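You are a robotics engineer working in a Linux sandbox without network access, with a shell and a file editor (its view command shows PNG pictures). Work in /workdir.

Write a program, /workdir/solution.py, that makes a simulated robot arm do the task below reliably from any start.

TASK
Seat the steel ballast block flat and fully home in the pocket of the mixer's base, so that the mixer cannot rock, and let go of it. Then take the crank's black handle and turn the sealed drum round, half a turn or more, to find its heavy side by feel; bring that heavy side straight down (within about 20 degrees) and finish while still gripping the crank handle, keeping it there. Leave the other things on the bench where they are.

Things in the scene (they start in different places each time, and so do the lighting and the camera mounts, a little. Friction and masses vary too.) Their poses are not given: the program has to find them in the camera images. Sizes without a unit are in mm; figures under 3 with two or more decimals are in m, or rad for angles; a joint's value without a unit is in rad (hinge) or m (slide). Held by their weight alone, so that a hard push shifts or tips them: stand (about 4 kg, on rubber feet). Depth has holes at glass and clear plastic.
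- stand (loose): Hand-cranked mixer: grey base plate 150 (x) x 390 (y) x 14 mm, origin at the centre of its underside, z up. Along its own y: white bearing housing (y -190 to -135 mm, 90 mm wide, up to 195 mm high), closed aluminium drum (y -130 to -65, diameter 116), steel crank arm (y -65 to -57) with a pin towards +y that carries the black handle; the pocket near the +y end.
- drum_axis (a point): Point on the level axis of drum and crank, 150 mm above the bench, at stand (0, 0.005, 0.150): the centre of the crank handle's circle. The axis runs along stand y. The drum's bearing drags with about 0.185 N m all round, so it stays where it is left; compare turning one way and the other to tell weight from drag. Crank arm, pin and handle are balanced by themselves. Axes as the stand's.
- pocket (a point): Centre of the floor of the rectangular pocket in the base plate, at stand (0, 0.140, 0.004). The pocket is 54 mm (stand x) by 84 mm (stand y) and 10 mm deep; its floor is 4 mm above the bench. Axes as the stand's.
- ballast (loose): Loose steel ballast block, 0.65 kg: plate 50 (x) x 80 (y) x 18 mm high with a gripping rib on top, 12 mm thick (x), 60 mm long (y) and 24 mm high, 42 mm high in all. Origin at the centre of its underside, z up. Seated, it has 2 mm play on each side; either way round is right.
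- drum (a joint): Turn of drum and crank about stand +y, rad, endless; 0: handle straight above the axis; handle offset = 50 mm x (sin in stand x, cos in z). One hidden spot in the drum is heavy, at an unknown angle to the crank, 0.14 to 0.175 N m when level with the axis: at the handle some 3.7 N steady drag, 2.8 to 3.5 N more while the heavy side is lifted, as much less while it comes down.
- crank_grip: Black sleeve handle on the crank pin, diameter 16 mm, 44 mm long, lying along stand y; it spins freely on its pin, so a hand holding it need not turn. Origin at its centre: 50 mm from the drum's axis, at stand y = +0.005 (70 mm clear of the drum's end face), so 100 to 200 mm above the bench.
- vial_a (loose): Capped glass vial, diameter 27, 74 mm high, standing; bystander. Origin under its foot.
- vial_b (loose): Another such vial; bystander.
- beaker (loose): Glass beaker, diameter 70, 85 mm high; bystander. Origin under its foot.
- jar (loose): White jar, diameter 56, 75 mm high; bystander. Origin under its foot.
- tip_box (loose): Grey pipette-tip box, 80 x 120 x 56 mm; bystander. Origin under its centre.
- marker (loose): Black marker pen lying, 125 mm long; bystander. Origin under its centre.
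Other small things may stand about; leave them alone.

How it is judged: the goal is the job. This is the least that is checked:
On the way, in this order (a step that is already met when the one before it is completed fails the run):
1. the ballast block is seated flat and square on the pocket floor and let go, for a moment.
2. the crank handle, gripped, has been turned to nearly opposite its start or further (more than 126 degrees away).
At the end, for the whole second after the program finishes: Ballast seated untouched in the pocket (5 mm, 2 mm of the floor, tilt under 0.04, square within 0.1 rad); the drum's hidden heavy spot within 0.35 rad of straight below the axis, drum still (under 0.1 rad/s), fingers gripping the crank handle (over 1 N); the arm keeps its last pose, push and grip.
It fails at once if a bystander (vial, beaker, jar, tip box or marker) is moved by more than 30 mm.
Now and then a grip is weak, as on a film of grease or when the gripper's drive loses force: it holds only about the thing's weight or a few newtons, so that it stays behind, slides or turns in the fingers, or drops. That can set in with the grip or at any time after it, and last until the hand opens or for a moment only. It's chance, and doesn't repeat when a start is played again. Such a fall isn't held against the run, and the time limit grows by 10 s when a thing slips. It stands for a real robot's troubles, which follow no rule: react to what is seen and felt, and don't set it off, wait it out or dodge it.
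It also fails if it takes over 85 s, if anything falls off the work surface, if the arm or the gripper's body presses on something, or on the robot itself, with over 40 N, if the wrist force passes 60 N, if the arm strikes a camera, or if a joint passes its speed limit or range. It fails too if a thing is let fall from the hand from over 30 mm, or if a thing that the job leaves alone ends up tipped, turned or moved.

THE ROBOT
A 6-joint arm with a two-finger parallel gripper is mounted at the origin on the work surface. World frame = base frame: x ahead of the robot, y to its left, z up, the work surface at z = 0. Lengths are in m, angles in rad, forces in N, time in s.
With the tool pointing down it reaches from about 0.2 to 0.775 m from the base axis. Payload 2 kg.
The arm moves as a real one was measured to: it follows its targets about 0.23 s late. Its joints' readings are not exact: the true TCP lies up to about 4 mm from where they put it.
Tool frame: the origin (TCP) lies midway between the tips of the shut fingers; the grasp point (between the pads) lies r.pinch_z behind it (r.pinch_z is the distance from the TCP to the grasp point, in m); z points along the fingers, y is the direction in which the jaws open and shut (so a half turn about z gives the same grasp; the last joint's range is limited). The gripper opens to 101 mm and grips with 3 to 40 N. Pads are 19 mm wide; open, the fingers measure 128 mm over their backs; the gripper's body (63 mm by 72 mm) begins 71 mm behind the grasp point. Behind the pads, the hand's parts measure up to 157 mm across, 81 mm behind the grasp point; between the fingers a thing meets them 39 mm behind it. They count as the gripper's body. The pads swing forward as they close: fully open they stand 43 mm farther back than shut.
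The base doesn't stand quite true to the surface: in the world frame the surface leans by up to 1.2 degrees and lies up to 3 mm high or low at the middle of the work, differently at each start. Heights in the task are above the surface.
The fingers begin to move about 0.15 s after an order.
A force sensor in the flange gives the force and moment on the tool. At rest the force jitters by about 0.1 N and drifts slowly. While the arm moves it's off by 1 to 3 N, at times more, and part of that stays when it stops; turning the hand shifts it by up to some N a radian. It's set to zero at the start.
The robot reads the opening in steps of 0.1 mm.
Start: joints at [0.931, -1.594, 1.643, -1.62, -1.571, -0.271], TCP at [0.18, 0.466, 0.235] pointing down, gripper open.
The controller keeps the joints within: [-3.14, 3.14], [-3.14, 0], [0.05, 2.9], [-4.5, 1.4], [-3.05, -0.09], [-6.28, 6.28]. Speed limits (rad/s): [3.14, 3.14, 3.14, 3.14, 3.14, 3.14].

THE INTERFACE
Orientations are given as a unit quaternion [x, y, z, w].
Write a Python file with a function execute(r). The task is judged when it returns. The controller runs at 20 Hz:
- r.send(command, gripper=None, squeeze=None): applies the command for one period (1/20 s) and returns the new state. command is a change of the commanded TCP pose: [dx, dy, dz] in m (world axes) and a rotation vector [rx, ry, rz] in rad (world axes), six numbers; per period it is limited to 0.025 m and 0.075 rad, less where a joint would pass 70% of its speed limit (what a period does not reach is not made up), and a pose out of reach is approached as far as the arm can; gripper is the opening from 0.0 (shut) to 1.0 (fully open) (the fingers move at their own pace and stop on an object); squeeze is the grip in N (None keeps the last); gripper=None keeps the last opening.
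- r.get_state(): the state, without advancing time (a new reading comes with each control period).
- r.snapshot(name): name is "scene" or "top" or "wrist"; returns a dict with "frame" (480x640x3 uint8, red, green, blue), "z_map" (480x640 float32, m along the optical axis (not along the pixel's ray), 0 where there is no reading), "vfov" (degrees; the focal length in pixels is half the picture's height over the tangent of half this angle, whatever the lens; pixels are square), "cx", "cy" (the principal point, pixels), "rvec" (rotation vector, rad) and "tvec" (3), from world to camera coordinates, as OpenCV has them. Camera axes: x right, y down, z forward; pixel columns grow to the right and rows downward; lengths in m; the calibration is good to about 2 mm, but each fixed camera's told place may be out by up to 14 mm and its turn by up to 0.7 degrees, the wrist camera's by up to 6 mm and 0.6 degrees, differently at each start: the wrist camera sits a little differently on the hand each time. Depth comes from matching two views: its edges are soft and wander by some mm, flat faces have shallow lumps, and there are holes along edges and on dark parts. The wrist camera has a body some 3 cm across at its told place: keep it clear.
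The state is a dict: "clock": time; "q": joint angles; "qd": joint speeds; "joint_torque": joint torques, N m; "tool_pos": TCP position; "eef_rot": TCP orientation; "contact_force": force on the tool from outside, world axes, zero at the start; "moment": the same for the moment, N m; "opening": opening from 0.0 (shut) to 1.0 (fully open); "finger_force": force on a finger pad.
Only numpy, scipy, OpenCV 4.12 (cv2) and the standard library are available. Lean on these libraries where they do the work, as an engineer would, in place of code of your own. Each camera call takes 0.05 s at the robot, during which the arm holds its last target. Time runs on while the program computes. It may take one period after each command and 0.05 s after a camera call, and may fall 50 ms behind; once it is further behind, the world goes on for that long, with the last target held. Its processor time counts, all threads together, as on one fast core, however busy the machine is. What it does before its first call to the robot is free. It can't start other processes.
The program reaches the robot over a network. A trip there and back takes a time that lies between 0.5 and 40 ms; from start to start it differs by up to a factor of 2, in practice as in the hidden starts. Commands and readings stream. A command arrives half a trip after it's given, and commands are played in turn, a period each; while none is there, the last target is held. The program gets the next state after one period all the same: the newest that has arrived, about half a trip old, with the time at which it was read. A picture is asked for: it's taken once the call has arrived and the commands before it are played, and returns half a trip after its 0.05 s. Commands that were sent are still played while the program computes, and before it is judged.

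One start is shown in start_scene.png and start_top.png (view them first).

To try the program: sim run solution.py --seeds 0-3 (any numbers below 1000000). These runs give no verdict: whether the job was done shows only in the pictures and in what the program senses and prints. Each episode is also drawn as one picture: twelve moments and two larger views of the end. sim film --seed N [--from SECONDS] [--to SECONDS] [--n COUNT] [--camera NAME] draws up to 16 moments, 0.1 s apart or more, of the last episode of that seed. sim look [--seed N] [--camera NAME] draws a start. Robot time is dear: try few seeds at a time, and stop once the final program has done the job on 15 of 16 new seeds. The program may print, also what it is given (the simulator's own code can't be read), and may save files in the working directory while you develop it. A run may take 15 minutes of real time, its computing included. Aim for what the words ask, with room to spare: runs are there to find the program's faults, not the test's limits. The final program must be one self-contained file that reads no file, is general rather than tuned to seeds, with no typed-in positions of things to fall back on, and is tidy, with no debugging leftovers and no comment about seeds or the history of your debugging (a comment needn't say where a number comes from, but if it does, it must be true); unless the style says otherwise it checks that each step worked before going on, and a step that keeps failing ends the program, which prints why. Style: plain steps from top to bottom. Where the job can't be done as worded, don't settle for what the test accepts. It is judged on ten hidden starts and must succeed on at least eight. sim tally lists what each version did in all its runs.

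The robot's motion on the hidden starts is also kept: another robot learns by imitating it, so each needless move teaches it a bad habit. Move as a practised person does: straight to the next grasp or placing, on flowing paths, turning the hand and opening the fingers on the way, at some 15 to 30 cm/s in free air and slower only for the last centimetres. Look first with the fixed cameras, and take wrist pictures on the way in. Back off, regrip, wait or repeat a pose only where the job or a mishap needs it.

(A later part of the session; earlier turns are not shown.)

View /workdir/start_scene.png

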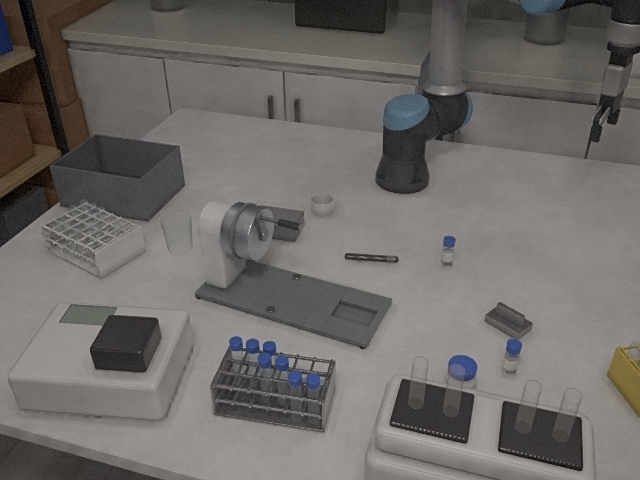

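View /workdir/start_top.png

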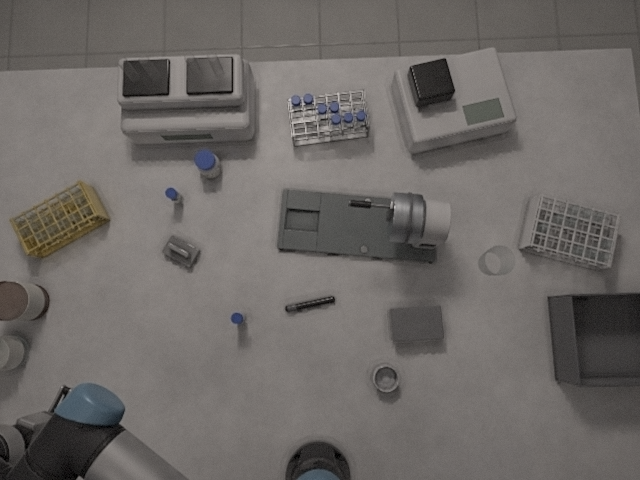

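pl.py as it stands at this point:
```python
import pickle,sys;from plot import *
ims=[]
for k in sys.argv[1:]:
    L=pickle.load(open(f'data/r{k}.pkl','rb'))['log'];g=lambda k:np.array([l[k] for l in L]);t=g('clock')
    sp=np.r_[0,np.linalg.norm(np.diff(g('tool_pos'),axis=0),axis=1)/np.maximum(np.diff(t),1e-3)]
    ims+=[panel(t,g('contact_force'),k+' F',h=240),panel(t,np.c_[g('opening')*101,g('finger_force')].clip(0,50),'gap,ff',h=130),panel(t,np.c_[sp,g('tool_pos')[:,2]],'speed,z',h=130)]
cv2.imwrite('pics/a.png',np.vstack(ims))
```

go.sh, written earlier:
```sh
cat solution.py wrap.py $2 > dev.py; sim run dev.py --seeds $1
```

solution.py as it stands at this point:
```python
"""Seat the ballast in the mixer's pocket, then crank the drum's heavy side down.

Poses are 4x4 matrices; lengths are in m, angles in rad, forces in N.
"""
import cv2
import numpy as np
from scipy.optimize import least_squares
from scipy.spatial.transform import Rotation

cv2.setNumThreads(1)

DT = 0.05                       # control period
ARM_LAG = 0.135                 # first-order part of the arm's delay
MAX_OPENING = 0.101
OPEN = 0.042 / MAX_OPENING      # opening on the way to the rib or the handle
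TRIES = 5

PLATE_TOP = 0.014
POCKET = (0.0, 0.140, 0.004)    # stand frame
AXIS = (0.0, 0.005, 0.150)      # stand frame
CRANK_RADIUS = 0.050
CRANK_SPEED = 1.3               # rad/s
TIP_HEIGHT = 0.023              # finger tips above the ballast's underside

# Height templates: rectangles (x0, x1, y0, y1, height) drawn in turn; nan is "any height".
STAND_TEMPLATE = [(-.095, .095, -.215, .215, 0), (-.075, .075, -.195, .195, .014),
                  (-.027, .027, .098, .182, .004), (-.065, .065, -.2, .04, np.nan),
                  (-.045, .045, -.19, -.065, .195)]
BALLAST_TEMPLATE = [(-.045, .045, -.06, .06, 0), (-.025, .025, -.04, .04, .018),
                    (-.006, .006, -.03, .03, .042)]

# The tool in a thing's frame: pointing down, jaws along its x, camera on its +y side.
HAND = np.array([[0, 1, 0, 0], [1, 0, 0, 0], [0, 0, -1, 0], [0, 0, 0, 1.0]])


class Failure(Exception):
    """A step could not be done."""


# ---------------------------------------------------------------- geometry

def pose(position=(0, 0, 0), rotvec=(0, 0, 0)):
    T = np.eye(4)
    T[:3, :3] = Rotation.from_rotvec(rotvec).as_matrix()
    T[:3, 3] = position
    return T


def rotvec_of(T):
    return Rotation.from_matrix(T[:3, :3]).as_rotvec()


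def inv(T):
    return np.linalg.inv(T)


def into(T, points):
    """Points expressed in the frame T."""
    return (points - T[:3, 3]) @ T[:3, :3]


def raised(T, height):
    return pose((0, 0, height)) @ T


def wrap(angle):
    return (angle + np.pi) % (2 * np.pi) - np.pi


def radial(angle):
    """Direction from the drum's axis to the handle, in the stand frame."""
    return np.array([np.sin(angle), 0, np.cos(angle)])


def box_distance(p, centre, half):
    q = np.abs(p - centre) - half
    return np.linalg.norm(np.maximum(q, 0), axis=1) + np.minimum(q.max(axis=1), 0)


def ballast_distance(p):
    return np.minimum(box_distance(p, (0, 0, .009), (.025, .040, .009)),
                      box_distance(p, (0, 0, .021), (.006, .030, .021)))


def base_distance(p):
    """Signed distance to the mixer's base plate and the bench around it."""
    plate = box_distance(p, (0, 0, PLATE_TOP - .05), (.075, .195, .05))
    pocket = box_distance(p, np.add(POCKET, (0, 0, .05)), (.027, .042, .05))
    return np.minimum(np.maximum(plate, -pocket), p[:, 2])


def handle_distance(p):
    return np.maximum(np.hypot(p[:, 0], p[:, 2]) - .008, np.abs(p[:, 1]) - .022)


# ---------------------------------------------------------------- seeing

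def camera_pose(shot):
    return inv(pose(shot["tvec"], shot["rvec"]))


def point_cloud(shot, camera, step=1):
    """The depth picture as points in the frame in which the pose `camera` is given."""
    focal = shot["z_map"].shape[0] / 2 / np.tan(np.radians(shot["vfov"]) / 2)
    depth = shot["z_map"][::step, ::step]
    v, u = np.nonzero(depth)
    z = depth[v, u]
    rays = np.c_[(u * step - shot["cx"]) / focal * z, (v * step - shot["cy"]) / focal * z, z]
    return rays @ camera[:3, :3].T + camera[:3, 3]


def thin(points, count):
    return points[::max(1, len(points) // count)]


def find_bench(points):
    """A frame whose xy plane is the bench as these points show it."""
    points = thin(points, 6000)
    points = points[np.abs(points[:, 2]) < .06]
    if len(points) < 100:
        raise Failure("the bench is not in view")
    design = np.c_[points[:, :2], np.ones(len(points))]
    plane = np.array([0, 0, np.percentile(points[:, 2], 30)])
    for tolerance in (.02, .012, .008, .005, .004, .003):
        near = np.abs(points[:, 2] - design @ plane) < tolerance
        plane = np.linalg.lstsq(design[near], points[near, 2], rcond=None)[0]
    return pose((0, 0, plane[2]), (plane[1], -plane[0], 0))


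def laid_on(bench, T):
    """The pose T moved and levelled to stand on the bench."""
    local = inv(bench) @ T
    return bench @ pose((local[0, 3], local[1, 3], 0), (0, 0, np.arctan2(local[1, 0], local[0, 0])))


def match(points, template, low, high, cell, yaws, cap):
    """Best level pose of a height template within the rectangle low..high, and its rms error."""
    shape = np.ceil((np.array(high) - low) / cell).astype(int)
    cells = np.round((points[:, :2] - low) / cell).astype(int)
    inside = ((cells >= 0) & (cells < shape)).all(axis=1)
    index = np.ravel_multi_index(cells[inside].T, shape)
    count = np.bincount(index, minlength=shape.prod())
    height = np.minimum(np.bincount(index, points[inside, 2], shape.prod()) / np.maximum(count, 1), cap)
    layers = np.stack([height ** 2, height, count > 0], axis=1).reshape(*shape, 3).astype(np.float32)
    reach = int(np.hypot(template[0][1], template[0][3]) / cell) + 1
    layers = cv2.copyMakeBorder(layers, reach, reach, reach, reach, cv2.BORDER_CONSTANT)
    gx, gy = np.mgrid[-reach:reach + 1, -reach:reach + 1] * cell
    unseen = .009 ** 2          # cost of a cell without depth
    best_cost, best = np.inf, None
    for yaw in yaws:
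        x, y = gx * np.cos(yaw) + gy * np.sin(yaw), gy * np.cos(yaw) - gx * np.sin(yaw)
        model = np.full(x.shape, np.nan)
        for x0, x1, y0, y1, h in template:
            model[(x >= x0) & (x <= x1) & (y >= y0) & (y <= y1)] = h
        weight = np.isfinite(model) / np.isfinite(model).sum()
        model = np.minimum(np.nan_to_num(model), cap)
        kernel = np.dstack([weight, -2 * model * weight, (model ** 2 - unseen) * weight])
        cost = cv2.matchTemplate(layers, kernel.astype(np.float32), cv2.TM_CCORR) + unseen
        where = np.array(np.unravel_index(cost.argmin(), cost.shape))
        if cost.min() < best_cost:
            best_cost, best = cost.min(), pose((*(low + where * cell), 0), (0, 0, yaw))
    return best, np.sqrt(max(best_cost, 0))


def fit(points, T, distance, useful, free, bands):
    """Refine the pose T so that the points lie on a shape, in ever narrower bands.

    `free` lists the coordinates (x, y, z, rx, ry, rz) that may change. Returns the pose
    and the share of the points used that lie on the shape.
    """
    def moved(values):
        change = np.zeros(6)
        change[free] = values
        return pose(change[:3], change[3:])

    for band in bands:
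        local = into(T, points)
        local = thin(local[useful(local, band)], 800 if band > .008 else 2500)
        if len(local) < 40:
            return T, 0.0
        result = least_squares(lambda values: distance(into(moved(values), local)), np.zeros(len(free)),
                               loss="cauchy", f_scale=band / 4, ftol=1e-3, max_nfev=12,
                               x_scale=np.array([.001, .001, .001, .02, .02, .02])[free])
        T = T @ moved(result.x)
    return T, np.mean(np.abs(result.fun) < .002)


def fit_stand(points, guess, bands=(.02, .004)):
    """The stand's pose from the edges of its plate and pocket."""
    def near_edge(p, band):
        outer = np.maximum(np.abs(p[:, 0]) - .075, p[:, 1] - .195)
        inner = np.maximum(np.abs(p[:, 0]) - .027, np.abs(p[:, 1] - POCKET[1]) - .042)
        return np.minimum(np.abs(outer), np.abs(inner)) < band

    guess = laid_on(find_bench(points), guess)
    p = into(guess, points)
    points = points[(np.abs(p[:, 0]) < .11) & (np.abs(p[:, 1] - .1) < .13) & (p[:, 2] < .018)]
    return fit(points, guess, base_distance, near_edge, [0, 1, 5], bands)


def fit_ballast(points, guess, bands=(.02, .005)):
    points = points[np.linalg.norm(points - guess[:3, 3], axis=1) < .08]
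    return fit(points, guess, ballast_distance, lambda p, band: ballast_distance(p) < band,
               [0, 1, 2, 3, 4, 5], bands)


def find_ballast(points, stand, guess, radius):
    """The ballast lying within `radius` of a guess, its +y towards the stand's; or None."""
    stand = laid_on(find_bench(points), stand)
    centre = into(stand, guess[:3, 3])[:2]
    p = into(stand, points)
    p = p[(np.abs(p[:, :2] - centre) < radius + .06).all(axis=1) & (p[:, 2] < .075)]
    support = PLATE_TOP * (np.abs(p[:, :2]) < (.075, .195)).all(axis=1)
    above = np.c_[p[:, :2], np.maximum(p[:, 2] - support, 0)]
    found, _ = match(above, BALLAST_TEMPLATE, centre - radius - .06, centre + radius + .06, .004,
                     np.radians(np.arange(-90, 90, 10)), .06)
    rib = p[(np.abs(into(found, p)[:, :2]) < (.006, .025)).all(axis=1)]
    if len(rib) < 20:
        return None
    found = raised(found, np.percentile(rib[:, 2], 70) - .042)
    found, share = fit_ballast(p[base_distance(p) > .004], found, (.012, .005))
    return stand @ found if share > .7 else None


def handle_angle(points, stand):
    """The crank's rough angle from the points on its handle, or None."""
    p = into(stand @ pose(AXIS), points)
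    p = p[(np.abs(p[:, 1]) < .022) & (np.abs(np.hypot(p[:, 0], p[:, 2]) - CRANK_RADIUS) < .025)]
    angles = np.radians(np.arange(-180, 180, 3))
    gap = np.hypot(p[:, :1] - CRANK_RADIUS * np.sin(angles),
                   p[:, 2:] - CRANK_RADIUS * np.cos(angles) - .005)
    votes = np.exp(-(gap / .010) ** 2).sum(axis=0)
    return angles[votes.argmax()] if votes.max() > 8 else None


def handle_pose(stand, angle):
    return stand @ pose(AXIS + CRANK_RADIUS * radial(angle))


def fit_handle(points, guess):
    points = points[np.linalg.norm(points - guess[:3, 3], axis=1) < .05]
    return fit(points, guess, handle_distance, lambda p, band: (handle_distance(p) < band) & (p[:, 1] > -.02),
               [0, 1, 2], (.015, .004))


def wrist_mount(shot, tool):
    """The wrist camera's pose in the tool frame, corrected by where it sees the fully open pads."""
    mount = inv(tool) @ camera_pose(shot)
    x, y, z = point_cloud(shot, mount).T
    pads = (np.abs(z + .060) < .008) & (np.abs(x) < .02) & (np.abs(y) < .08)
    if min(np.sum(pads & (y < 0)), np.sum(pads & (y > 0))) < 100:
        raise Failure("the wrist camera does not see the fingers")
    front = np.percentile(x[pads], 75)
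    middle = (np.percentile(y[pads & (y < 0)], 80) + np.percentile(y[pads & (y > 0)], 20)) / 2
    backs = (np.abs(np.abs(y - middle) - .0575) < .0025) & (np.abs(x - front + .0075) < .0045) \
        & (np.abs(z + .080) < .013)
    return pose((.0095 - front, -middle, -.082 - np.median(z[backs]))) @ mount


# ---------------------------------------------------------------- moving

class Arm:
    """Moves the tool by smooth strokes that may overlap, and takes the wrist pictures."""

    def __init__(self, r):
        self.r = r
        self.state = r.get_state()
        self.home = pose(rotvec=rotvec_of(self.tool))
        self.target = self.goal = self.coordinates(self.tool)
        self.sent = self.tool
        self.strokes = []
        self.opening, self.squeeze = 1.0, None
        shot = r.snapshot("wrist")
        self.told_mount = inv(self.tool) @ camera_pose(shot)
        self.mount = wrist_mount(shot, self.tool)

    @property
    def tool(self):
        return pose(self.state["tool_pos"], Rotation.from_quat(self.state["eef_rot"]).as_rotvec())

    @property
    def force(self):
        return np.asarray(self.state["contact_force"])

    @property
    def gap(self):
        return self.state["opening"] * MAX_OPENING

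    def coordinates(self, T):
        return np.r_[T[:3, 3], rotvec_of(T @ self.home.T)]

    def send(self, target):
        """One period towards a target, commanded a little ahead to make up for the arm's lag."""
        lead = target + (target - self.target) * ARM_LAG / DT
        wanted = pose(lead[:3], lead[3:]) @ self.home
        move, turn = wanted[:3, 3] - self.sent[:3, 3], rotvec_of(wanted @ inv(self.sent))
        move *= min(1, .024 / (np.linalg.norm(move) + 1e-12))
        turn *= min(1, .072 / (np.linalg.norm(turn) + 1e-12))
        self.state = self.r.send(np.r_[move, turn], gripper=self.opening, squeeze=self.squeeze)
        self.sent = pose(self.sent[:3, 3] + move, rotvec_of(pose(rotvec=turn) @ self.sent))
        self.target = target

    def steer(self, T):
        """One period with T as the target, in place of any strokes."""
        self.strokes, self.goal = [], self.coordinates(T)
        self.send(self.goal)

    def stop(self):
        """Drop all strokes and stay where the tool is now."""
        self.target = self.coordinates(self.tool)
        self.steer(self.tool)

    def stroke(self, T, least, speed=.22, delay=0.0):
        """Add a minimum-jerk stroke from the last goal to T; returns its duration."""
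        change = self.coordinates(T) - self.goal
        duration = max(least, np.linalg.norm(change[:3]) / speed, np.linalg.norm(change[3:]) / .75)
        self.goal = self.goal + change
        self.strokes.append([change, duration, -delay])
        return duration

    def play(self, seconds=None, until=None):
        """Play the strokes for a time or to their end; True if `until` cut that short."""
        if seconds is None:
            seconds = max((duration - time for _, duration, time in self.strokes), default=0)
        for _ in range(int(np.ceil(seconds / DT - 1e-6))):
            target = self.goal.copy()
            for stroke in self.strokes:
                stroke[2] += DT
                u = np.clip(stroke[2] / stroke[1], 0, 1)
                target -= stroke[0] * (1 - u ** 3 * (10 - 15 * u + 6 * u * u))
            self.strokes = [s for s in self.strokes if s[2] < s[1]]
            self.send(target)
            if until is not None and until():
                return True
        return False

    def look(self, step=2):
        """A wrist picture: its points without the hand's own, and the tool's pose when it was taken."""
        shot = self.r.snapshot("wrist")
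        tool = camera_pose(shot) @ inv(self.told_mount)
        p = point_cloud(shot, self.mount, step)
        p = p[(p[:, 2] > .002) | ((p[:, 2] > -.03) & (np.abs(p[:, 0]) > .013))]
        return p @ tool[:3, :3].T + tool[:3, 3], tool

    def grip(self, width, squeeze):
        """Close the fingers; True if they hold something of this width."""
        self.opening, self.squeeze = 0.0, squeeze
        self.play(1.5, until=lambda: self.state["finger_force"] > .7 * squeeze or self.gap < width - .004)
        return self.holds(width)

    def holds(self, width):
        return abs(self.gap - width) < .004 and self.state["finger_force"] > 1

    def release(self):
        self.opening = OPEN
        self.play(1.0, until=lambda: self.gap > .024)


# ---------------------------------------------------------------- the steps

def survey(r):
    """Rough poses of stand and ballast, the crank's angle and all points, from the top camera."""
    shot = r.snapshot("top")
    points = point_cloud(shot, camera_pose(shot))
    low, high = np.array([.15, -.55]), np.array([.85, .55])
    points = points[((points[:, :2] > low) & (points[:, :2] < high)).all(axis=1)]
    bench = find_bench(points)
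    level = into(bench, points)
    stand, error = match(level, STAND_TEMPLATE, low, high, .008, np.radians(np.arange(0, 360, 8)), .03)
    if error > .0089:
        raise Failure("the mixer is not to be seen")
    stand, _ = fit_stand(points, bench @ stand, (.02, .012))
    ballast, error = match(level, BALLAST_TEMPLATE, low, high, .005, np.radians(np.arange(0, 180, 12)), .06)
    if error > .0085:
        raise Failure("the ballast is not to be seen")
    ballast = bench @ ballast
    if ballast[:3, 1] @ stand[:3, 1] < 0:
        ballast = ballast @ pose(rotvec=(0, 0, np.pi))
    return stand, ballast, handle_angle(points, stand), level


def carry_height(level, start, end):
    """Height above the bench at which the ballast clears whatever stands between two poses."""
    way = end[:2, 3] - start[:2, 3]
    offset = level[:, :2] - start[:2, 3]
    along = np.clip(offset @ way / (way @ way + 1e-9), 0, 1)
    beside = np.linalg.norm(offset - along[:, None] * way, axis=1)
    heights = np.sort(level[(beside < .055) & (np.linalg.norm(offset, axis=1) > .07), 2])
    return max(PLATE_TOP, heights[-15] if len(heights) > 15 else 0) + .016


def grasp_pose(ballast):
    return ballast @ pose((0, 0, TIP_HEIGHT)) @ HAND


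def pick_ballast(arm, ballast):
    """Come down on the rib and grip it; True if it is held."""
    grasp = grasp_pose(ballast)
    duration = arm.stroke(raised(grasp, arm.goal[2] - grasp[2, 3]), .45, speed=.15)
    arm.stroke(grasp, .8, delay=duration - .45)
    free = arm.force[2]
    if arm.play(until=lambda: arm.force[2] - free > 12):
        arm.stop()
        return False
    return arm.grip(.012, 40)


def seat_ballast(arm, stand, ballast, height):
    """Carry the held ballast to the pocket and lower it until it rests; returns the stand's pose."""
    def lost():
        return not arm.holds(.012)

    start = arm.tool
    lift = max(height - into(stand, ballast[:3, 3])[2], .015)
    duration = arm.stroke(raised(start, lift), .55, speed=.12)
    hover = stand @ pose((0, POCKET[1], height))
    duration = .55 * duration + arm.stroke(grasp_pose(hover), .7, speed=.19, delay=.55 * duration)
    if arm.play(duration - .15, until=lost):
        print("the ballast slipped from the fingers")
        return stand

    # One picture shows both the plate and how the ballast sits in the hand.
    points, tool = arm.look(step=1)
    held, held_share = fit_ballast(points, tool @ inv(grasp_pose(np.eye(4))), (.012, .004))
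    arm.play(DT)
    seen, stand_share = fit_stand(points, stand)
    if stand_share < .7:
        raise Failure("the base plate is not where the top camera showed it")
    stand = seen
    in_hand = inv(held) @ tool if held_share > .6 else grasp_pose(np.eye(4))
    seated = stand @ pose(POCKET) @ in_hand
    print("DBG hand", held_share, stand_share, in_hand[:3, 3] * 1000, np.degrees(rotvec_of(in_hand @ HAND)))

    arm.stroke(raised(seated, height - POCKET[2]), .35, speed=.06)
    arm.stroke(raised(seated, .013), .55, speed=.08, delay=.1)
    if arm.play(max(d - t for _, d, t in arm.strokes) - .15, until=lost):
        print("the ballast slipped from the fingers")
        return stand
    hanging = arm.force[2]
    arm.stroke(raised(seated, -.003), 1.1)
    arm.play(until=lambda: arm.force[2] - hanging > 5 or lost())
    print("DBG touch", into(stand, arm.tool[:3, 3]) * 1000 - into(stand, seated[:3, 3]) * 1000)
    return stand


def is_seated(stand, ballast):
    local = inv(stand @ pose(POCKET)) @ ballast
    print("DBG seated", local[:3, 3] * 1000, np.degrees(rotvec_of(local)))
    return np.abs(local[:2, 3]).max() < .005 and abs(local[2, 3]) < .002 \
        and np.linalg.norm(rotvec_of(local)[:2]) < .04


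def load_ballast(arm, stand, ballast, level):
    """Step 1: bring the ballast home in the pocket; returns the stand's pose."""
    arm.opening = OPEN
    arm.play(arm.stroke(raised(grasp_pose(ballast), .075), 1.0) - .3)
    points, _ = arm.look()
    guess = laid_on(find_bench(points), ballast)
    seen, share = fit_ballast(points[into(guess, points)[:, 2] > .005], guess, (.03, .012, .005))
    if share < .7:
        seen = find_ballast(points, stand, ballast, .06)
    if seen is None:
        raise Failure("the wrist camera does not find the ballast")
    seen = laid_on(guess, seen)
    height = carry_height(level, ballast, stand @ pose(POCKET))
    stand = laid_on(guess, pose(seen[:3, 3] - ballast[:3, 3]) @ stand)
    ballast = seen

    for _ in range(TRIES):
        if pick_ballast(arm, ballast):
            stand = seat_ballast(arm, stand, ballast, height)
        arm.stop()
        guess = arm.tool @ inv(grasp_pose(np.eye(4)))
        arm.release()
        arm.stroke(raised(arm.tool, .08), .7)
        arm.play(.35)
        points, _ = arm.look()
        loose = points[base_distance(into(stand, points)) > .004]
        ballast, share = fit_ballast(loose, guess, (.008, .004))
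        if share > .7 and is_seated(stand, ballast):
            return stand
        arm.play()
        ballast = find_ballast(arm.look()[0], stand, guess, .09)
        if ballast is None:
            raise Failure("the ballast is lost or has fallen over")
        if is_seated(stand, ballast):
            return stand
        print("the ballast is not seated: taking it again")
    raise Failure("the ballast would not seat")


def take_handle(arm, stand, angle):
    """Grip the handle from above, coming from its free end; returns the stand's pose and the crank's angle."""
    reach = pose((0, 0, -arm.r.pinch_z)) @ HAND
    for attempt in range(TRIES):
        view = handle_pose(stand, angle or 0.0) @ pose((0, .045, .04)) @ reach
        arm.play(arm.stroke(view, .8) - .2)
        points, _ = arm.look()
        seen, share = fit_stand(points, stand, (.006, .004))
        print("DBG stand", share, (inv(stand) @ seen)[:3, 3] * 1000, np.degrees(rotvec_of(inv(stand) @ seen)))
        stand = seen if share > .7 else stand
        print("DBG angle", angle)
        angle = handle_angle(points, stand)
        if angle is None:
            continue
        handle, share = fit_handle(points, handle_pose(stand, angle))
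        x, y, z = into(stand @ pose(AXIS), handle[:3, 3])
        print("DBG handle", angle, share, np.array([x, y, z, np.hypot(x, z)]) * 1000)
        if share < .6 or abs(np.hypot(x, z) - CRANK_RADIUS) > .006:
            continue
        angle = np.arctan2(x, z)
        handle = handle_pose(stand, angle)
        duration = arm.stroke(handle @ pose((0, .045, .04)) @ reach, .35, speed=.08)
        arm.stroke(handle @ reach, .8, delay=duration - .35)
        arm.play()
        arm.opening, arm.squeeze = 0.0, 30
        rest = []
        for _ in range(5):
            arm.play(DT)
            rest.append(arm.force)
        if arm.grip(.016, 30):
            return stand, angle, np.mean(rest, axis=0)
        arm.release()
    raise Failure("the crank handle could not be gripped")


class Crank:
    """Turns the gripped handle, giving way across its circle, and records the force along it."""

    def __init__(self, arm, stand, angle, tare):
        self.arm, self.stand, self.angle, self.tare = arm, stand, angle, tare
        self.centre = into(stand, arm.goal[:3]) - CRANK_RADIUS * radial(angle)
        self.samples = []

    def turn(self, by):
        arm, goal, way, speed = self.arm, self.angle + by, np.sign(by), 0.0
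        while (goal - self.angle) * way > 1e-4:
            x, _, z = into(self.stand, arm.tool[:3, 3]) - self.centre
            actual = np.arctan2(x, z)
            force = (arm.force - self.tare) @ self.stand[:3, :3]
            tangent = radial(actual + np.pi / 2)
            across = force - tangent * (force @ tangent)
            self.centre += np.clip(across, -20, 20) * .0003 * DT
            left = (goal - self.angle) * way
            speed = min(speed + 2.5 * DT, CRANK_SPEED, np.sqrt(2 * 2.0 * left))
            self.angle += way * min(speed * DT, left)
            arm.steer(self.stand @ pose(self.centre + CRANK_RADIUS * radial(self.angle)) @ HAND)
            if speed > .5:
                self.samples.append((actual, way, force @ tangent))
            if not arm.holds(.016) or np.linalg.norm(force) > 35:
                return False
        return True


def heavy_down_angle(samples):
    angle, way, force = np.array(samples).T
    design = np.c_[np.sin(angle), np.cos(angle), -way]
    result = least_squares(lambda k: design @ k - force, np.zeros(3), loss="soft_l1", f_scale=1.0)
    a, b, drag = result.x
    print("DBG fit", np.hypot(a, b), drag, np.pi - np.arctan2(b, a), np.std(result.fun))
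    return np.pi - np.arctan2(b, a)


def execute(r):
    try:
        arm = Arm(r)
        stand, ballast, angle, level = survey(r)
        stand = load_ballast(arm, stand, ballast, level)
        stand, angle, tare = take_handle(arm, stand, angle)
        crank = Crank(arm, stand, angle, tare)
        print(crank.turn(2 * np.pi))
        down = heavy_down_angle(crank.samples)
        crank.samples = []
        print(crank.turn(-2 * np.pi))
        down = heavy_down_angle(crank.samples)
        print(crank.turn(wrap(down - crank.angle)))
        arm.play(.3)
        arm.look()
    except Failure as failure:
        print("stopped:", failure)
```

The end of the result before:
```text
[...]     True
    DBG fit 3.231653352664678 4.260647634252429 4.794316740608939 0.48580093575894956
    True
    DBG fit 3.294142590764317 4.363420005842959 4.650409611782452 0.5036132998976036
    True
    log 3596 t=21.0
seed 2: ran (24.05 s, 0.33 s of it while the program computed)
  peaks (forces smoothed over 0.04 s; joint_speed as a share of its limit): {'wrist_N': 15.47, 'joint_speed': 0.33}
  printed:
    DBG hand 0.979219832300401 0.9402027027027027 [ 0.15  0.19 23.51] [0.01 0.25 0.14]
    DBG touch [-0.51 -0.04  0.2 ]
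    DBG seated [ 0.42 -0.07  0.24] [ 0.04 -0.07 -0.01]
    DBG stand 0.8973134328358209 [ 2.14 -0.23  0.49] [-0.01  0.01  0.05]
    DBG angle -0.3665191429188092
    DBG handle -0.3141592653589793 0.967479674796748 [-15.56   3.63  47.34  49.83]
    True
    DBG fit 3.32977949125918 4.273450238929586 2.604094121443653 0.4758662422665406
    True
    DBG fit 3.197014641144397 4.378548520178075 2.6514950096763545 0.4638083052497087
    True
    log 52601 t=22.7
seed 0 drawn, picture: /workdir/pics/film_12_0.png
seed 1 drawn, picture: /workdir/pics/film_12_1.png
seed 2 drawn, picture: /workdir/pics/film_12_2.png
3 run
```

```bash
cd /workdir; python3 pl.py 38524 3596 52601
```

View /workdir/pics/a.png

View /workdir/pics/film_12_0.png

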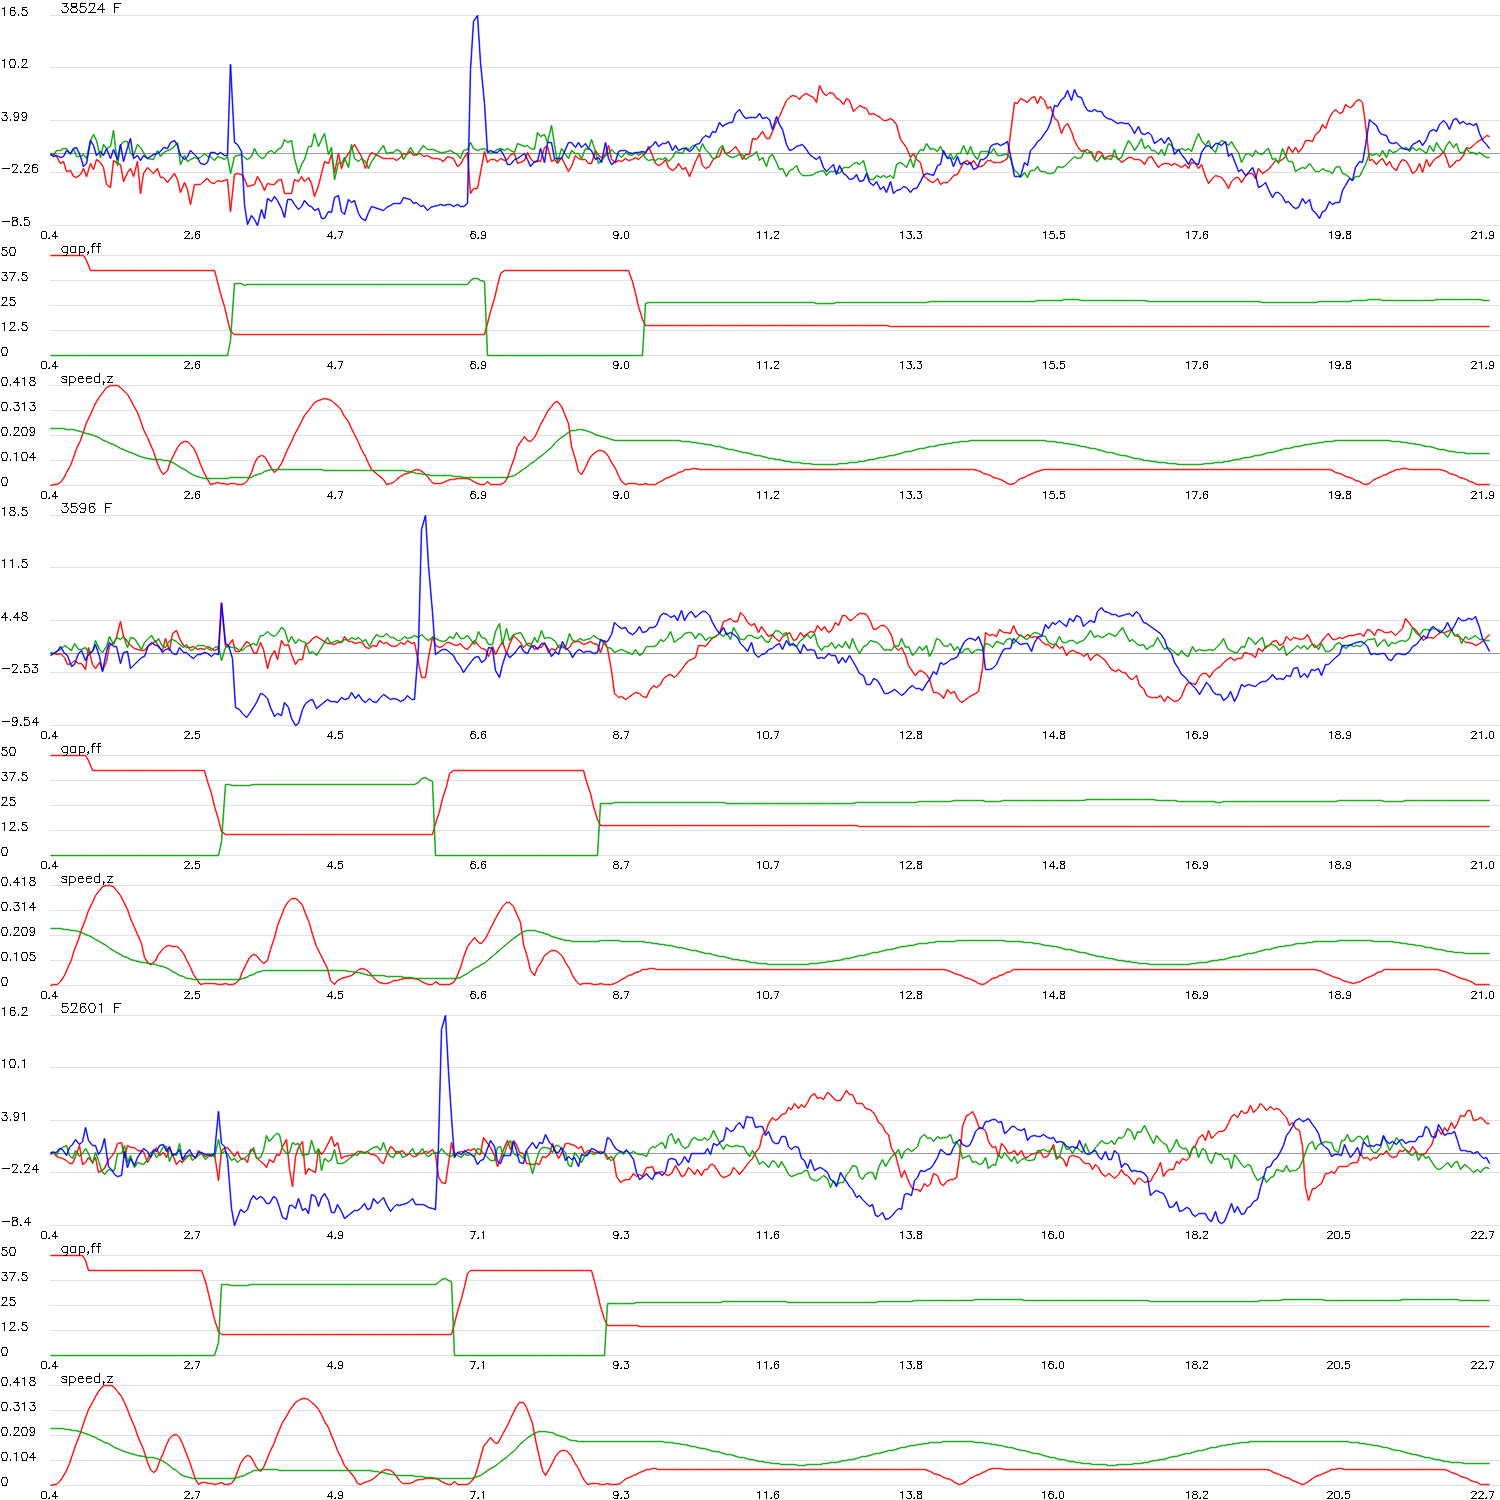

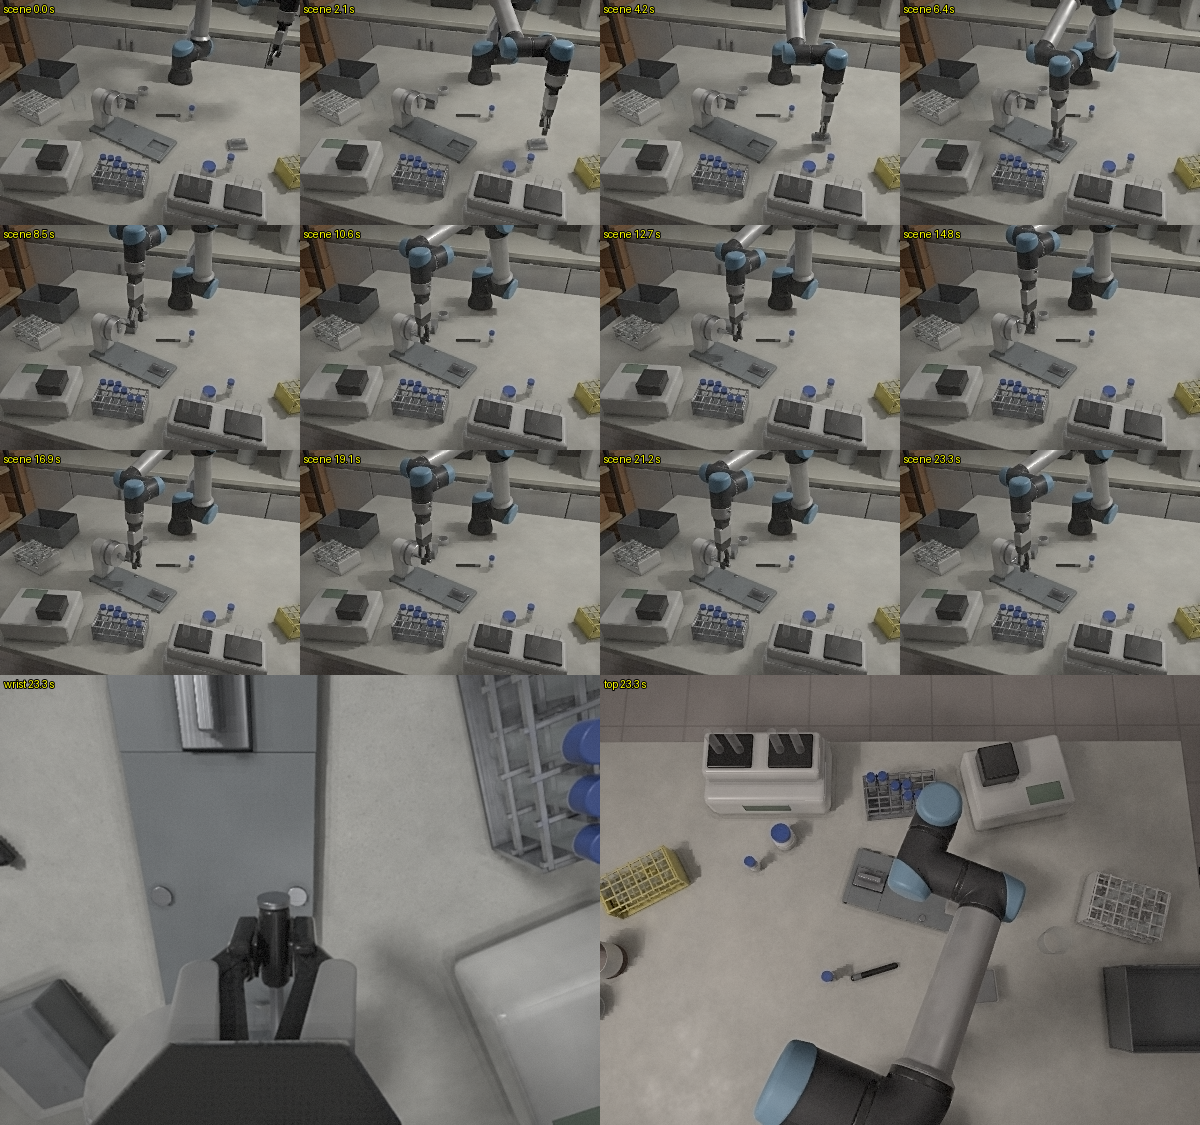

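```bash
cd /workdir; cat > ed.py <<'E'
s=open('solution.py').read()
def rep(a,b):
    global s
    assert s.count(a)==1,a
    s=s.replace(a,b)
rep('''TIP_HEIGHT = 0.023              # finger tips above the ballast's underside
''','''TIP_HEIGHT = 0.023              # finger tips above the ballast's underside
RIB_WIDTH, RIB_SQUEEZE = 0.012, 40
HANDLE_WIDTH, HANDLE_SQUEEZE = 0.016, 30
''')
rep("def stroke(self, T, least, speed=.22","def stroke(self, T, least, speed=.19")
rep('''    def play(self, seconds=None, until=None):
        """Play the strokes for a time or to their end; True if `until` cut that short."""
        if seconds is None:
            seconds = max((duration - time for _, duration, time in self.strokes), default=0)
''','''    def time_left(self):
        return max((duration - time for _, duration, time in self.strokes), default=0)

    def play(self, seconds=None, until=None):
        """Play the strokes for a time or to their end; True if `until` cut that short."""
        seconds = self.time_left() if seconds is None else seconds
''')
rep('''        self.strokes = []
        self.opening''','''        self.strokes = []
        self.forces = []
        self.opening''')
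rep('''        self.target = target

''','''        self.target = target
        self.forces.append(self.force)

''')
a=s.index("    def grip(self");b=s.index("# ---------------------------------------------------------------- the steps")
s=s[:a]+'''    def grip(self, width, squeeze):
        """Close the fingers; True if they have a firm hold on something of this width."""
        self.opening, self.squeeze = 0.0, squeeze
        self.play(1.0, until=lambda: self.state["finger_force"] > .7 * squeeze or self.gap < width / 2)
        return self.holds(width)

    def holds(self, width):
        return abs(self.gap - width) < .004 and self.state["finger_force"] > .5 * self.squeeze

    def release(self):
        self.opening = OPEN
        self.play(1.0, until=lambda: self.gap > .026)


'''+s[b:]
rep("else 0) + .016","else 0) + .018")
a=s.index("def pick_ballast")
s=s[:a]+'''def approach_ballast(arm, stand, ballast):
    """Head for the ballast and look on the way in; returns corrected poses of stand and ballast."""
    arm.opening = OPEN
    arm.play(arm.stroke(raised(grasp_pose(ballast), .075), 1.0) - .35)
    points, _ = arm.look()
    guess = laid_on(find_bench(points), ballast)
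    seen, share = fit_ballast(points[into(guess, points)[:, 2] > .005], guess, (.03, .012, .005))
    if share < .7:
        seen = find_ballast(points, stand, ballast, .06)
    if seen is None:
        raise Failure("the wrist camera does not find the ballast")
    top_camera_error = pose(seen[:3, 3] - ballast[:3, 3])
    return laid_on(guess, top_camera_error @ stand), laid_on(guess, seen)


def pick_ballast(arm, ballast):
    """Come down on the rib and grip it; True if it is held."""
    grasp = grasp_pose(ballast)
    duration = arm.stroke(raised(grasp, arm.goal[2] - grasp[2, 3]), .45, speed=.15)
    arm.stroke(grasp, .8, delay=duration - .45)
    free = arm.force[2]
    if arm.play(until=lambda: arm.force[2] - free > 10):
        return False
    return arm.grip(RIB_WIDTH, RIB_SQUEEZE)


def lower_until_contact(arm, depth, disturbed):
    """Sink steadily by at most `depth`, on top of the strokes under way."""
    for _ in range(int(depth / (SEATING_SPEED * DT))):
        arm.goal[2] -= SEATING_SPEED * DT
        if arm.play(DT, until=disturbed):
            break


def carry_to_pocket(arm, stand, ballast, height):
    """Carry the held ballast over and lower it into the pocket; returns the stand's pose.

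    Ends early if the ballast slips or meets something.
    """
    def slipping():
        return not arm.holds(RIB_WIDTH)

    def knocked():
        return slipping() or np.linalg.norm(arm.force - arm.forces[-4]) > 15

    def touching():
        return slipping() or arm.force[2] - hanging > 4.5

    lift = max(height - into(stand, ballast[:3, 3])[2], .015)
    duration = arm.stroke(raised(arm.tool, lift), .55, speed=.12)
    arm.stroke(grasp_pose(stand @ pose((0, POCKET[1], height))), .7, speed=.18, delay=.55 * duration)
    if arm.play(.3, until=slipping) or arm.play(arm.time_left() - .25, until=knocked):
        return stand

    # One picture shows both the plate and how the ballast sits in the hand.
    points, tool = arm.look(step=1)
    in_hand = grasp_pose(np.eye(4))
    held, share = fit_ballast(points, tool @ inv(in_hand), (.015, .008, .004))
    if share > .6:
        in_hand = inv(held) @ tool
    print("DBG hand", share, in_hand[:3, 3] * 1000, np.degrees(rotvec_of(in_hand @ HAND)))
    arm.play(DT)
    stand, share = fit_stand(points, stand)
    if share < .7:
        lower_until_contact(arm, height, knocked)
        raise Failure("the base plate is not where the top camera showed it")

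    seated = stand @ pose(POCKET) @ in_hand
    hanging = np.median([force[2] for force in arm.forces[-8:]])
    duration = arm.stroke(raised(seated, height - POCKET[2]), .35, speed=.05)
    arm.stroke(raised(seated, .015), .5, speed=.08, delay=duration - .3)
    if not arm.play(arm.time_left() - .2, until=touching):
        lower_until_contact(arm, .019, touching)
    print("DBG touch", into(stand, arm.tool[:3, 3]) * 1000 - into(stand, seated[:3, 3]) * 1000)
    return stand


def let_go(arm, stand):
    """Stop and open the hand; a ballast that still hangs in it is set down first."""
    hanging = np.median([force[2] for force in arm.forces[-8:-2]])
    arm.stop()
    drop = into(stand, arm.tool[:3, 3])[2] - TIP_HEIGHT
    if drop > PLATE_TOP + .005 and arm.gap > RIB_WIDTH / 2:
        arm.stroke(raised(arm.tool, PLATE_TOP + .005 - drop), .6, speed=.03)
        arm.play(until=lambda: arm.gap < RIB_WIDTH / 2 or arm.force[2] - hanging > 8)
        arm.stop()
    arm.release()


def is_seated(stand, ballast):
    local = inv(stand @ pose(POCKET)) @ ballast
    print("DBG seated", local[:3, 3] * 1000, np.degrees(rotvec_of(local)))
    return np.abs(local[:2, 3]).max() < .005 and abs(local[2, 3]) < .002 \\
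        and np.linalg.norm(rotvec_of(local)[:2]) < .04


def seat_ballast(arm, stand, ballast, height):
    """Bring the ballast home in the pocket and see that it is; returns the stand's pose."""
    for _ in range(TRIES):
        if pick_ballast(arm, ballast):
            stand = carry_to_pocket(arm, stand, ballast, height)
        let_go(arm, stand)

        guess = arm.tool @ inv(grasp_pose(np.eye(4)))
        arm.stroke(raised(arm.tool, .08), .7)
        arm.play(.35)
        points, _ = arm.look()
        ballast, share = fit_ballast(points[base_distance(into(stand, points)) > .004], guess, (.008, .004))
        if share > .7 and is_seated(stand, ballast):
            return stand

        arm.play()
        points, _ = arm.look()
        seen, share = fit_stand(points, stand)
        if share > .7 and np.linalg.norm(guess[:3, 3] - (stand @ pose(POCKET))[:3, 3]) < .06:
            stand = seen
        ballast = find_ballast(points, stand, guess, .09)
        if ballast is None:
            raise Failure("the ballast is lost or has fallen over")
        if is_seated(stand, ballast):
            return stand
        print("the ballast is not seated: taking it again")
    raise Failure("the ballast would not seat")


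def handle_grasp(arm, handle):
    return handle @ pose((0, 0, -arm.r.pinch_z)) @ HAND


def seen_angle(points, stand, guess):
    """The crank's angle from a wrist picture and a guess of the handle's pose, or None."""
    handle, share = fit_handle(points, guess)
    x, _, z = into(stand @ pose(AXIS), handle[:3, 3])
    print("DBG handle", share, np.array([x, z, np.hypot(x, z)]) * 1000, np.arctan2(x, z))
    return np.arctan2(x, z) if share > .6 and abs(np.hypot(x, z) - CRANK_RADIUS) < .006 else None


def take_handle(arm, stand, angle):
    """Grip the handle, coming from above its free end.

    Returns the stand's pose, the crank's angle and the force that the free hand reads.
    """
    stand_off = pose((0, .045, .04))
    for attempt in range(TRIES):
        since = len(arm.forces)
        expected = (0.0, 1.0, -1.0)[attempt % 3] if angle is None else angle
        arm.play(arm.stroke(handle_grasp(arm, handle_pose(stand, expected) @ stand_off), .7) - .25)
        points, _ = arm.look()
        seen, share = fit_stand(points, stand, (.006, .004))
        stand = seen if share > .7 else stand
        angle = handle_angle(points, stand)
        if angle is not None:
            angle = seen_angle(points, stand, handle_pose(stand, angle))
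        if angle is None:
            continue

        handle = handle_pose(stand, angle)
        duration = arm.stroke(handle_grasp(arm, handle @ stand_off), .35, speed=.08)
        arm.stroke(handle_grasp(arm, handle), .8, delay=duration - .35)
        free = np.median(arm.forces[since:], axis=0)
        if arm.play(until=lambda: np.linalg.norm(arm.force - free) > 10):
            arm.stop()
            continue
        free = np.mean(arm.forces[since + 3:], axis=0)
        if arm.grip(HANDLE_WIDTH, HANDLE_SQUEEZE):
            return stand, angle, free
        print("no firm grip on the handle: taking it again")
        arm.release()
    raise Failure("the crank handle could not be gripped")


def heavy_down_angle(samples):
    """The crank angle that has the heavy side down, or None while the samples do not settle it.

    Along the handle's circle the hand feels weight * sin(angle + phase) - drag * direction.
    """
    if len(samples) < 50:
        return None
    angle, direction, force = np.array(samples[-160:]).T
    design = np.c_[np.sin(angle), np.cos(angle), -direction]
    use = np.ones(len(force), bool)
    for _ in range(3):
        a, b, drag = solution = np.linalg.lstsq(design[use], force[use], rcond=None)[0]
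        misfit = np.abs(design @ solution - force)
        use = misfit <= max(1.5, np.median(misfit))
    around = np.sort(wrap(angle[use]))
    widest_gap = np.diff(around, append=around[0] + 2 * np.pi).max()
    if widest_gap > .7 or np.mean(misfit < 1.5) < .8 or not 2.0 < np.hypot(a, b) < 4.5 or drag < 2:
        return None
    return np.pi - np.arctan2(b, a)


def crank_heavy_side_down(arm, stand, angle, free, samples):
    """Turn until the heavy side is known, then the shorter way to bring it down.

    The hand gives way across the circle. What it feels along the circle is added to `samples`.
    Returns the angle reached, or None if the handle slipped.
    """
    first_centre = centre = into(stand, arm.goal[:3]) - CRANK_RADIUS * radial(angle)
    first_sample, speed, down = len(samples), 0.0, None
    for _ in range(int(4 * 2 * np.pi / CRANK_SPEED / DT)):
        x, _, z = into(stand, arm.tool[:3, 3]) - centre
        actual = np.arctan2(x, z)
        tangent = radial(actual + np.pi / 2)
        force = (arm.force - free) @ stand[:3, :3]
        along = force @ tangent
        across = force - along * tangent
        centre = centre + across * GIVE * DT
        if not arm.holds(HANDLE_WIDTH) or np.linalg.norm(across) > 11 or abs(along) > 16 \\
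                or np.linalg.norm(centre - first_centre) > .006:
            print("DBG slip", arm.state["clock"], arm.gap, arm.state["finger_force"], across, along, (centre - first_centre) * 1000)
            del samples[max(first_sample, len(samples) - 15):]
            arm.stop()
            return None
        if abs(speed) > .7 and wrap(angle - actual) * np.sign(speed) > .02:
            samples.append((actual, np.sign(speed), along))

        estimate = heavy_down_angle(samples)
        down = down if estimate is None else estimate
        left = np.pi if down is None else wrap(down - angle)
        if abs(left) < .01 and abs(speed) < .2:
            arm.steer(stand @ pose(centre + CRANK_RADIUS * radial(angle)) @ HAND)
            print("DBG centre", (centre - first_centre) * 1000, "down", down, len(samples))
            return angle
        wanted = np.sign(left) * min(CRANK_SPEED, np.sqrt(3 * abs(left)), 6 * abs(left))
        speed += np.clip(wanted - speed, -3 * DT, 3 * DT)
        angle += speed * DT
        arm.steer(stand @ pose(centre + CRANK_RADIUS * radial(angle)) @ HAND)
    raise Failure("the drum's heavy side could not be felt")


def handle_is_at(arm, stand, angle):
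    """True if the handle is seen at this angle and is still firmly held."""
    arm.play(.15)
    points, _ = arm.look(step=1)
    seen = seen_angle(points, stand, handle_pose(stand, angle))
    arm.play(DT)
    return seen is not None and abs(wrap(seen - angle)) < .1 and arm.holds(HANDLE_WIDTH)


def set_drum(arm, stand, angle):
    """Take the crank, bring the heavy side down and keep hold; after a slip, take it anew."""
    samples = []
    for _ in range(TRIES):
        stand, angle, free = take_handle(arm, stand, angle)
        reached = crank_heavy_side_down(arm, stand, angle, free, samples)
        if reached is not None and handle_is_at(arm, stand, reached):
            return
        print("the handle slipped: taking it again")
        x, _, z = into(stand @ pose(AXIS), (arm.tool @ pose((0, 0, -arm.r.pinch_z)))[:3, 3])
        angle = np.arctan2(x, z)
        arm.release()
    raise Failure("the crank handle keeps slipping")


def execute(r):
    try:
        arm = Arm(r)
        stand, ballast, angle, surroundings = survey(r)
        height = carry_height(surroundings, ballast, stand @ pose(POCKET))
        stand, ballast = approach_ballast(arm, stand, ballast)
        stand = seat_ballast(arm, stand, ballast, height)
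        set_drum(arm, stand, angle)
        print("done: ballast seated, heavy side down, handle held")
    except Failure as failure:
        print("stopped:", failure)
'''
rep("CRANK_SPEED = 1.3               # rad/s\n","CRANK_SPEED = 1.3               # rad/s\nGIVE = 0.0003                   # m/s per N that the hand yields across the crank's circle\nSEATING_SPEED = 0.013\n")
open('solution.py','w').write(s)
E
python3 ed.py
cat > audit.py <<'E'
_ck=crank_heavy_side_down; _M={}
def crank_heavy_side_down(arm,stand,angle,free,samples):
    out=_ck(arm,stand,angle,free,samples);_M.update(arm=arm,stand=stand,end=out,free=free);return out
_sd=set_drum
def set_drum(arm,stand,angle):
    _sd(arm,stand,angle);stand=_M['stand'];a=_M['end'];c=into(stand,arm.goal[:3])-.05*radial(a)
    def circ(c,way,give):
        S=[];nonlocal a
        for i in range(80):
            a+=way*2*np.pi/70*min(1,(i+1)/6,(80-i)/6)
            arm.steer(stand@pose(c+.05*radial(a))@HAND);x,_,z=into(stand,arm.tool[:3,3])-c;t=np.arctan2(x,z);T=radial(t+np.pi/2)
            F=(arm.force-_M['free'])@stand[:3,:3];c+=give*(F-T*(F@T))*GIVE*DT
            if 6<i<78:S.append((np.sin(t),np.cos(t),-way,F@T))
        S=np.array(S);return np.linalg.lstsq(S[:,:3],S[:,3],rcond=None)[0]
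    k=(circ(c,1,1)+circ(c,-1,1))/2
    arm.release();c=c+[0,.06,0];arm.stroke(stand@pose(c+.05*radial(a))@HAND,.7);arm.play()
    b=(circ(c,1,0)+circ(c,-1,0))/2;k-=b
    print('AUDIT err %.3f amp %.2f drag %.2f'%(wrap(_M['end']-np.pi+np.arctan2(k[1],k[0])),np.hypot(k[0],k[1]),k[2]),'bias',b)
E
sh go.sh 3-8 audit.py
```

```text
seed 3: ran (35.53 s, 0.35 s of it while the program computed)
  peaks (forces smoothed over 0.04 s; joint_speed as a share of its limit): {'wrist_N': 13.37, 'joint_speed': 0.39}
  printed:
    DBG hand 0.9786713286713287 [ 0.51 -0.35 23.19] [ 0.07 -0.25 -0.18]
    DBG touch [-0.44  0.13  0.15]
    DBG seated [ 0.11 -0.41  0.32] [-0.04 -0.1  -0.  ]
    DBG handle 0.9808612440191388 [16.49 47.64 50.41] 0.333254985857814
    DBG centre [ 1.28 -0.38  0.  ] down 4.435237710945729 121
    DBG handle 0.9813809154383243 [-47.01 -12.89  48.75] -1.8384028269977124
    AUDIT err -0.067 amp 3.01 drag 4.19 bias [0.07 0.   0.28]
    done: ballast seated, heavy side down, handle held
    log 36849 t=34.2
seed 4: ran (35.78 s, 0.34 s of it while the program computed)
  peaks (forces smoothed over 0.04 s; joint_speed as a share of its limit): {'wrist_N': 9.46, 'joint_speed': 0.24}
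  printed:
    DBG hand 0.9763068822865739 [ 0.54 -0.26 23.8 ] [ 0.04 -0.07  0.12]
    DBG touch [-0.5  -0.08 -0.07]
    DBG seated [ 0.09 -0.24  0.09] [ 0.01 -0.04  0.39]
    DBG handle 0.9901234567901235 [25.49 42.3  49.39] 0.542301879661741
    DBG centre [-0.04 -0.03 -0.7 ] down 2.995104280887579 134
    DBG handle 0.985248447204969 [  7.71 -50.64  51.23] 2.990430570133186
    AUDIT err 0.019 amp 3.51 drag 4.12 bias [ 0.23 -0.06  0.33]
    done: ballast seated, heavy side down, handle held
    log 72620 t=34.5
seed 5: ran (34.56 s, 0.34 s of it while the program computed)
  peaks (forces smoothed over 0.04 s; joint_speed as a share of its limit): {'wrist_N': 10.85, 'joint_speed': 0.36}
  printed:
    DBG hand 0.9767699115044248 [ 0.35 -0.38 23.22] [ 0.32  0.15 -0.01]
    DBG touch [-0.31 -0.01  0.25]
    DBG seated [ 0.36 -0.42  0.27] [-0.1  -0.05  0.46]
    DBG handle 0.9705882352941176 [-29.67  41.26  50.82] -0.6235144301437407
    DBG centre [ 0.54  0.46 -0.53] down 1.327991134022598 126
    DBG handle 0.985062893081761 [48.91 12.09 50.39] 1.3283930615065795
    AUDIT err -0.025 amp 3.12 drag 4.37 bias [-0.07 -0.25  0.27]
    done: ballast seated, heavy side down, handle held
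    log 32512 t=33.2
seed 6: ran (35.17 s, 0.34 s of it while the program computed)
  peaks (forces smoothed over 0.04 s; joint_speed as a share of its limit): {'wrist_N': 9.71, 'joint_speed': 0.24}
  printed:
    DBG hand 0.9759647935003385 [ 0.38 -0.25 23.46] [-0.13 -0.13 -1.02]
    DBG touch [-0.47  0.02 -0.05]
    DBG seated [-0.3  -0.17  0.17] [-0.1  -0.06 -0.62]
    DBG handle 0.9461538461538461 [13.52 48.32 50.17] 0.27283966876846966
    DBG centre [ 1.26 -0.39  0.07] down 4.397050414271892 121
    DBG handle 0.9806403574087863 [-46.83 -15.67  49.38] -1.8937506094161984
    AUDIT err -0.071 amp 2.81 drag 4.08 bias [0.27 0.03 0.43]
    done: ballast seated, heavy side down, handle held
    log 58275 t=33.9
seed 7: ran (36.28 s, 0.34 s of it while the program computed)
  peaks (forces smoothed over 0.04 s; joint_speed as a share of its limit): {'wrist_N': 10.22, 'joint_speed': 0.53}
  printed:
    DBG hand 0.9758265197298258 [ 0.3  -0.29 23.52] [ 0.14 -0.09 -0.94]
    DBG touch [-0.43 -0.04  0.11]
    DBG seated [-0.13 -0.1   0.18] [ 0.04  0.08 -0.49]
    DBG handle 0.9907621247113164 [21.05 45.82 50.42] 0.43074460882275306
    DBG centre [0.72 0.42 0.22] down 3.3234122162499173 140
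    DBG handle 0.9870820668693009 [ -9.16 -49.    49.85] -2.9566964901915482
    AUDIT err 0.096 amp 2.91 drag 4.02 bias [ 0.15 -0.25  0.43]
    done: ballast seated, heavy side down, handle held
    log 87202 t=35.0
seed 8: ran (34.88 s, 0.31 s of it while the program computed)
  peaks (forces smoothed over 0.04 s; joint_speed as a share of its limit): {'wrist_N': 12.45, 'joint_speed': 0.4}
  printed:
    DBG hand 0.9787535410764873 [ 0.12 -0.33 23.31] [ 0.1   0.19 -0.  ]
    DBG touch [-0.33  0.06  0.18]
    DBG seated [ 0.3  -0.07  0.3 ] [-0.01 -0.17 -0.35]
    DBG handle 0.9695431472081218 [-25.78  42.75  49.92] -0.5427090603294381
    DBG centre [0.22 0.12 0.27] down 3.1465670168799957 127
    DBG handle 0.9860573199070488 [ -0.67 -50.5   50.51] -3.12828107037667
    AUDIT err -0.120 amp 2.82 drag 4.02 bias [0.19 0.16 0.43]
    done: ballast seated, heavy side down, handle held
    log 71967 t=33.6
seed 3 drawn, picture: /workdir/pics/film_18_3.png
seed 4 drawn, picture: /workdir/pics/film_18_4.png
seed 5 drawn, picture: /workdir/pics/film_18_5.png
seed 6 drawn, picture: /workdir/pics/film_18_6.png
seed 7 drawn, picture: /workdir/pics/film_18_7.png
seed 8 drawn, picture: /workdir/pics/film_18_8.png
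6 run
```

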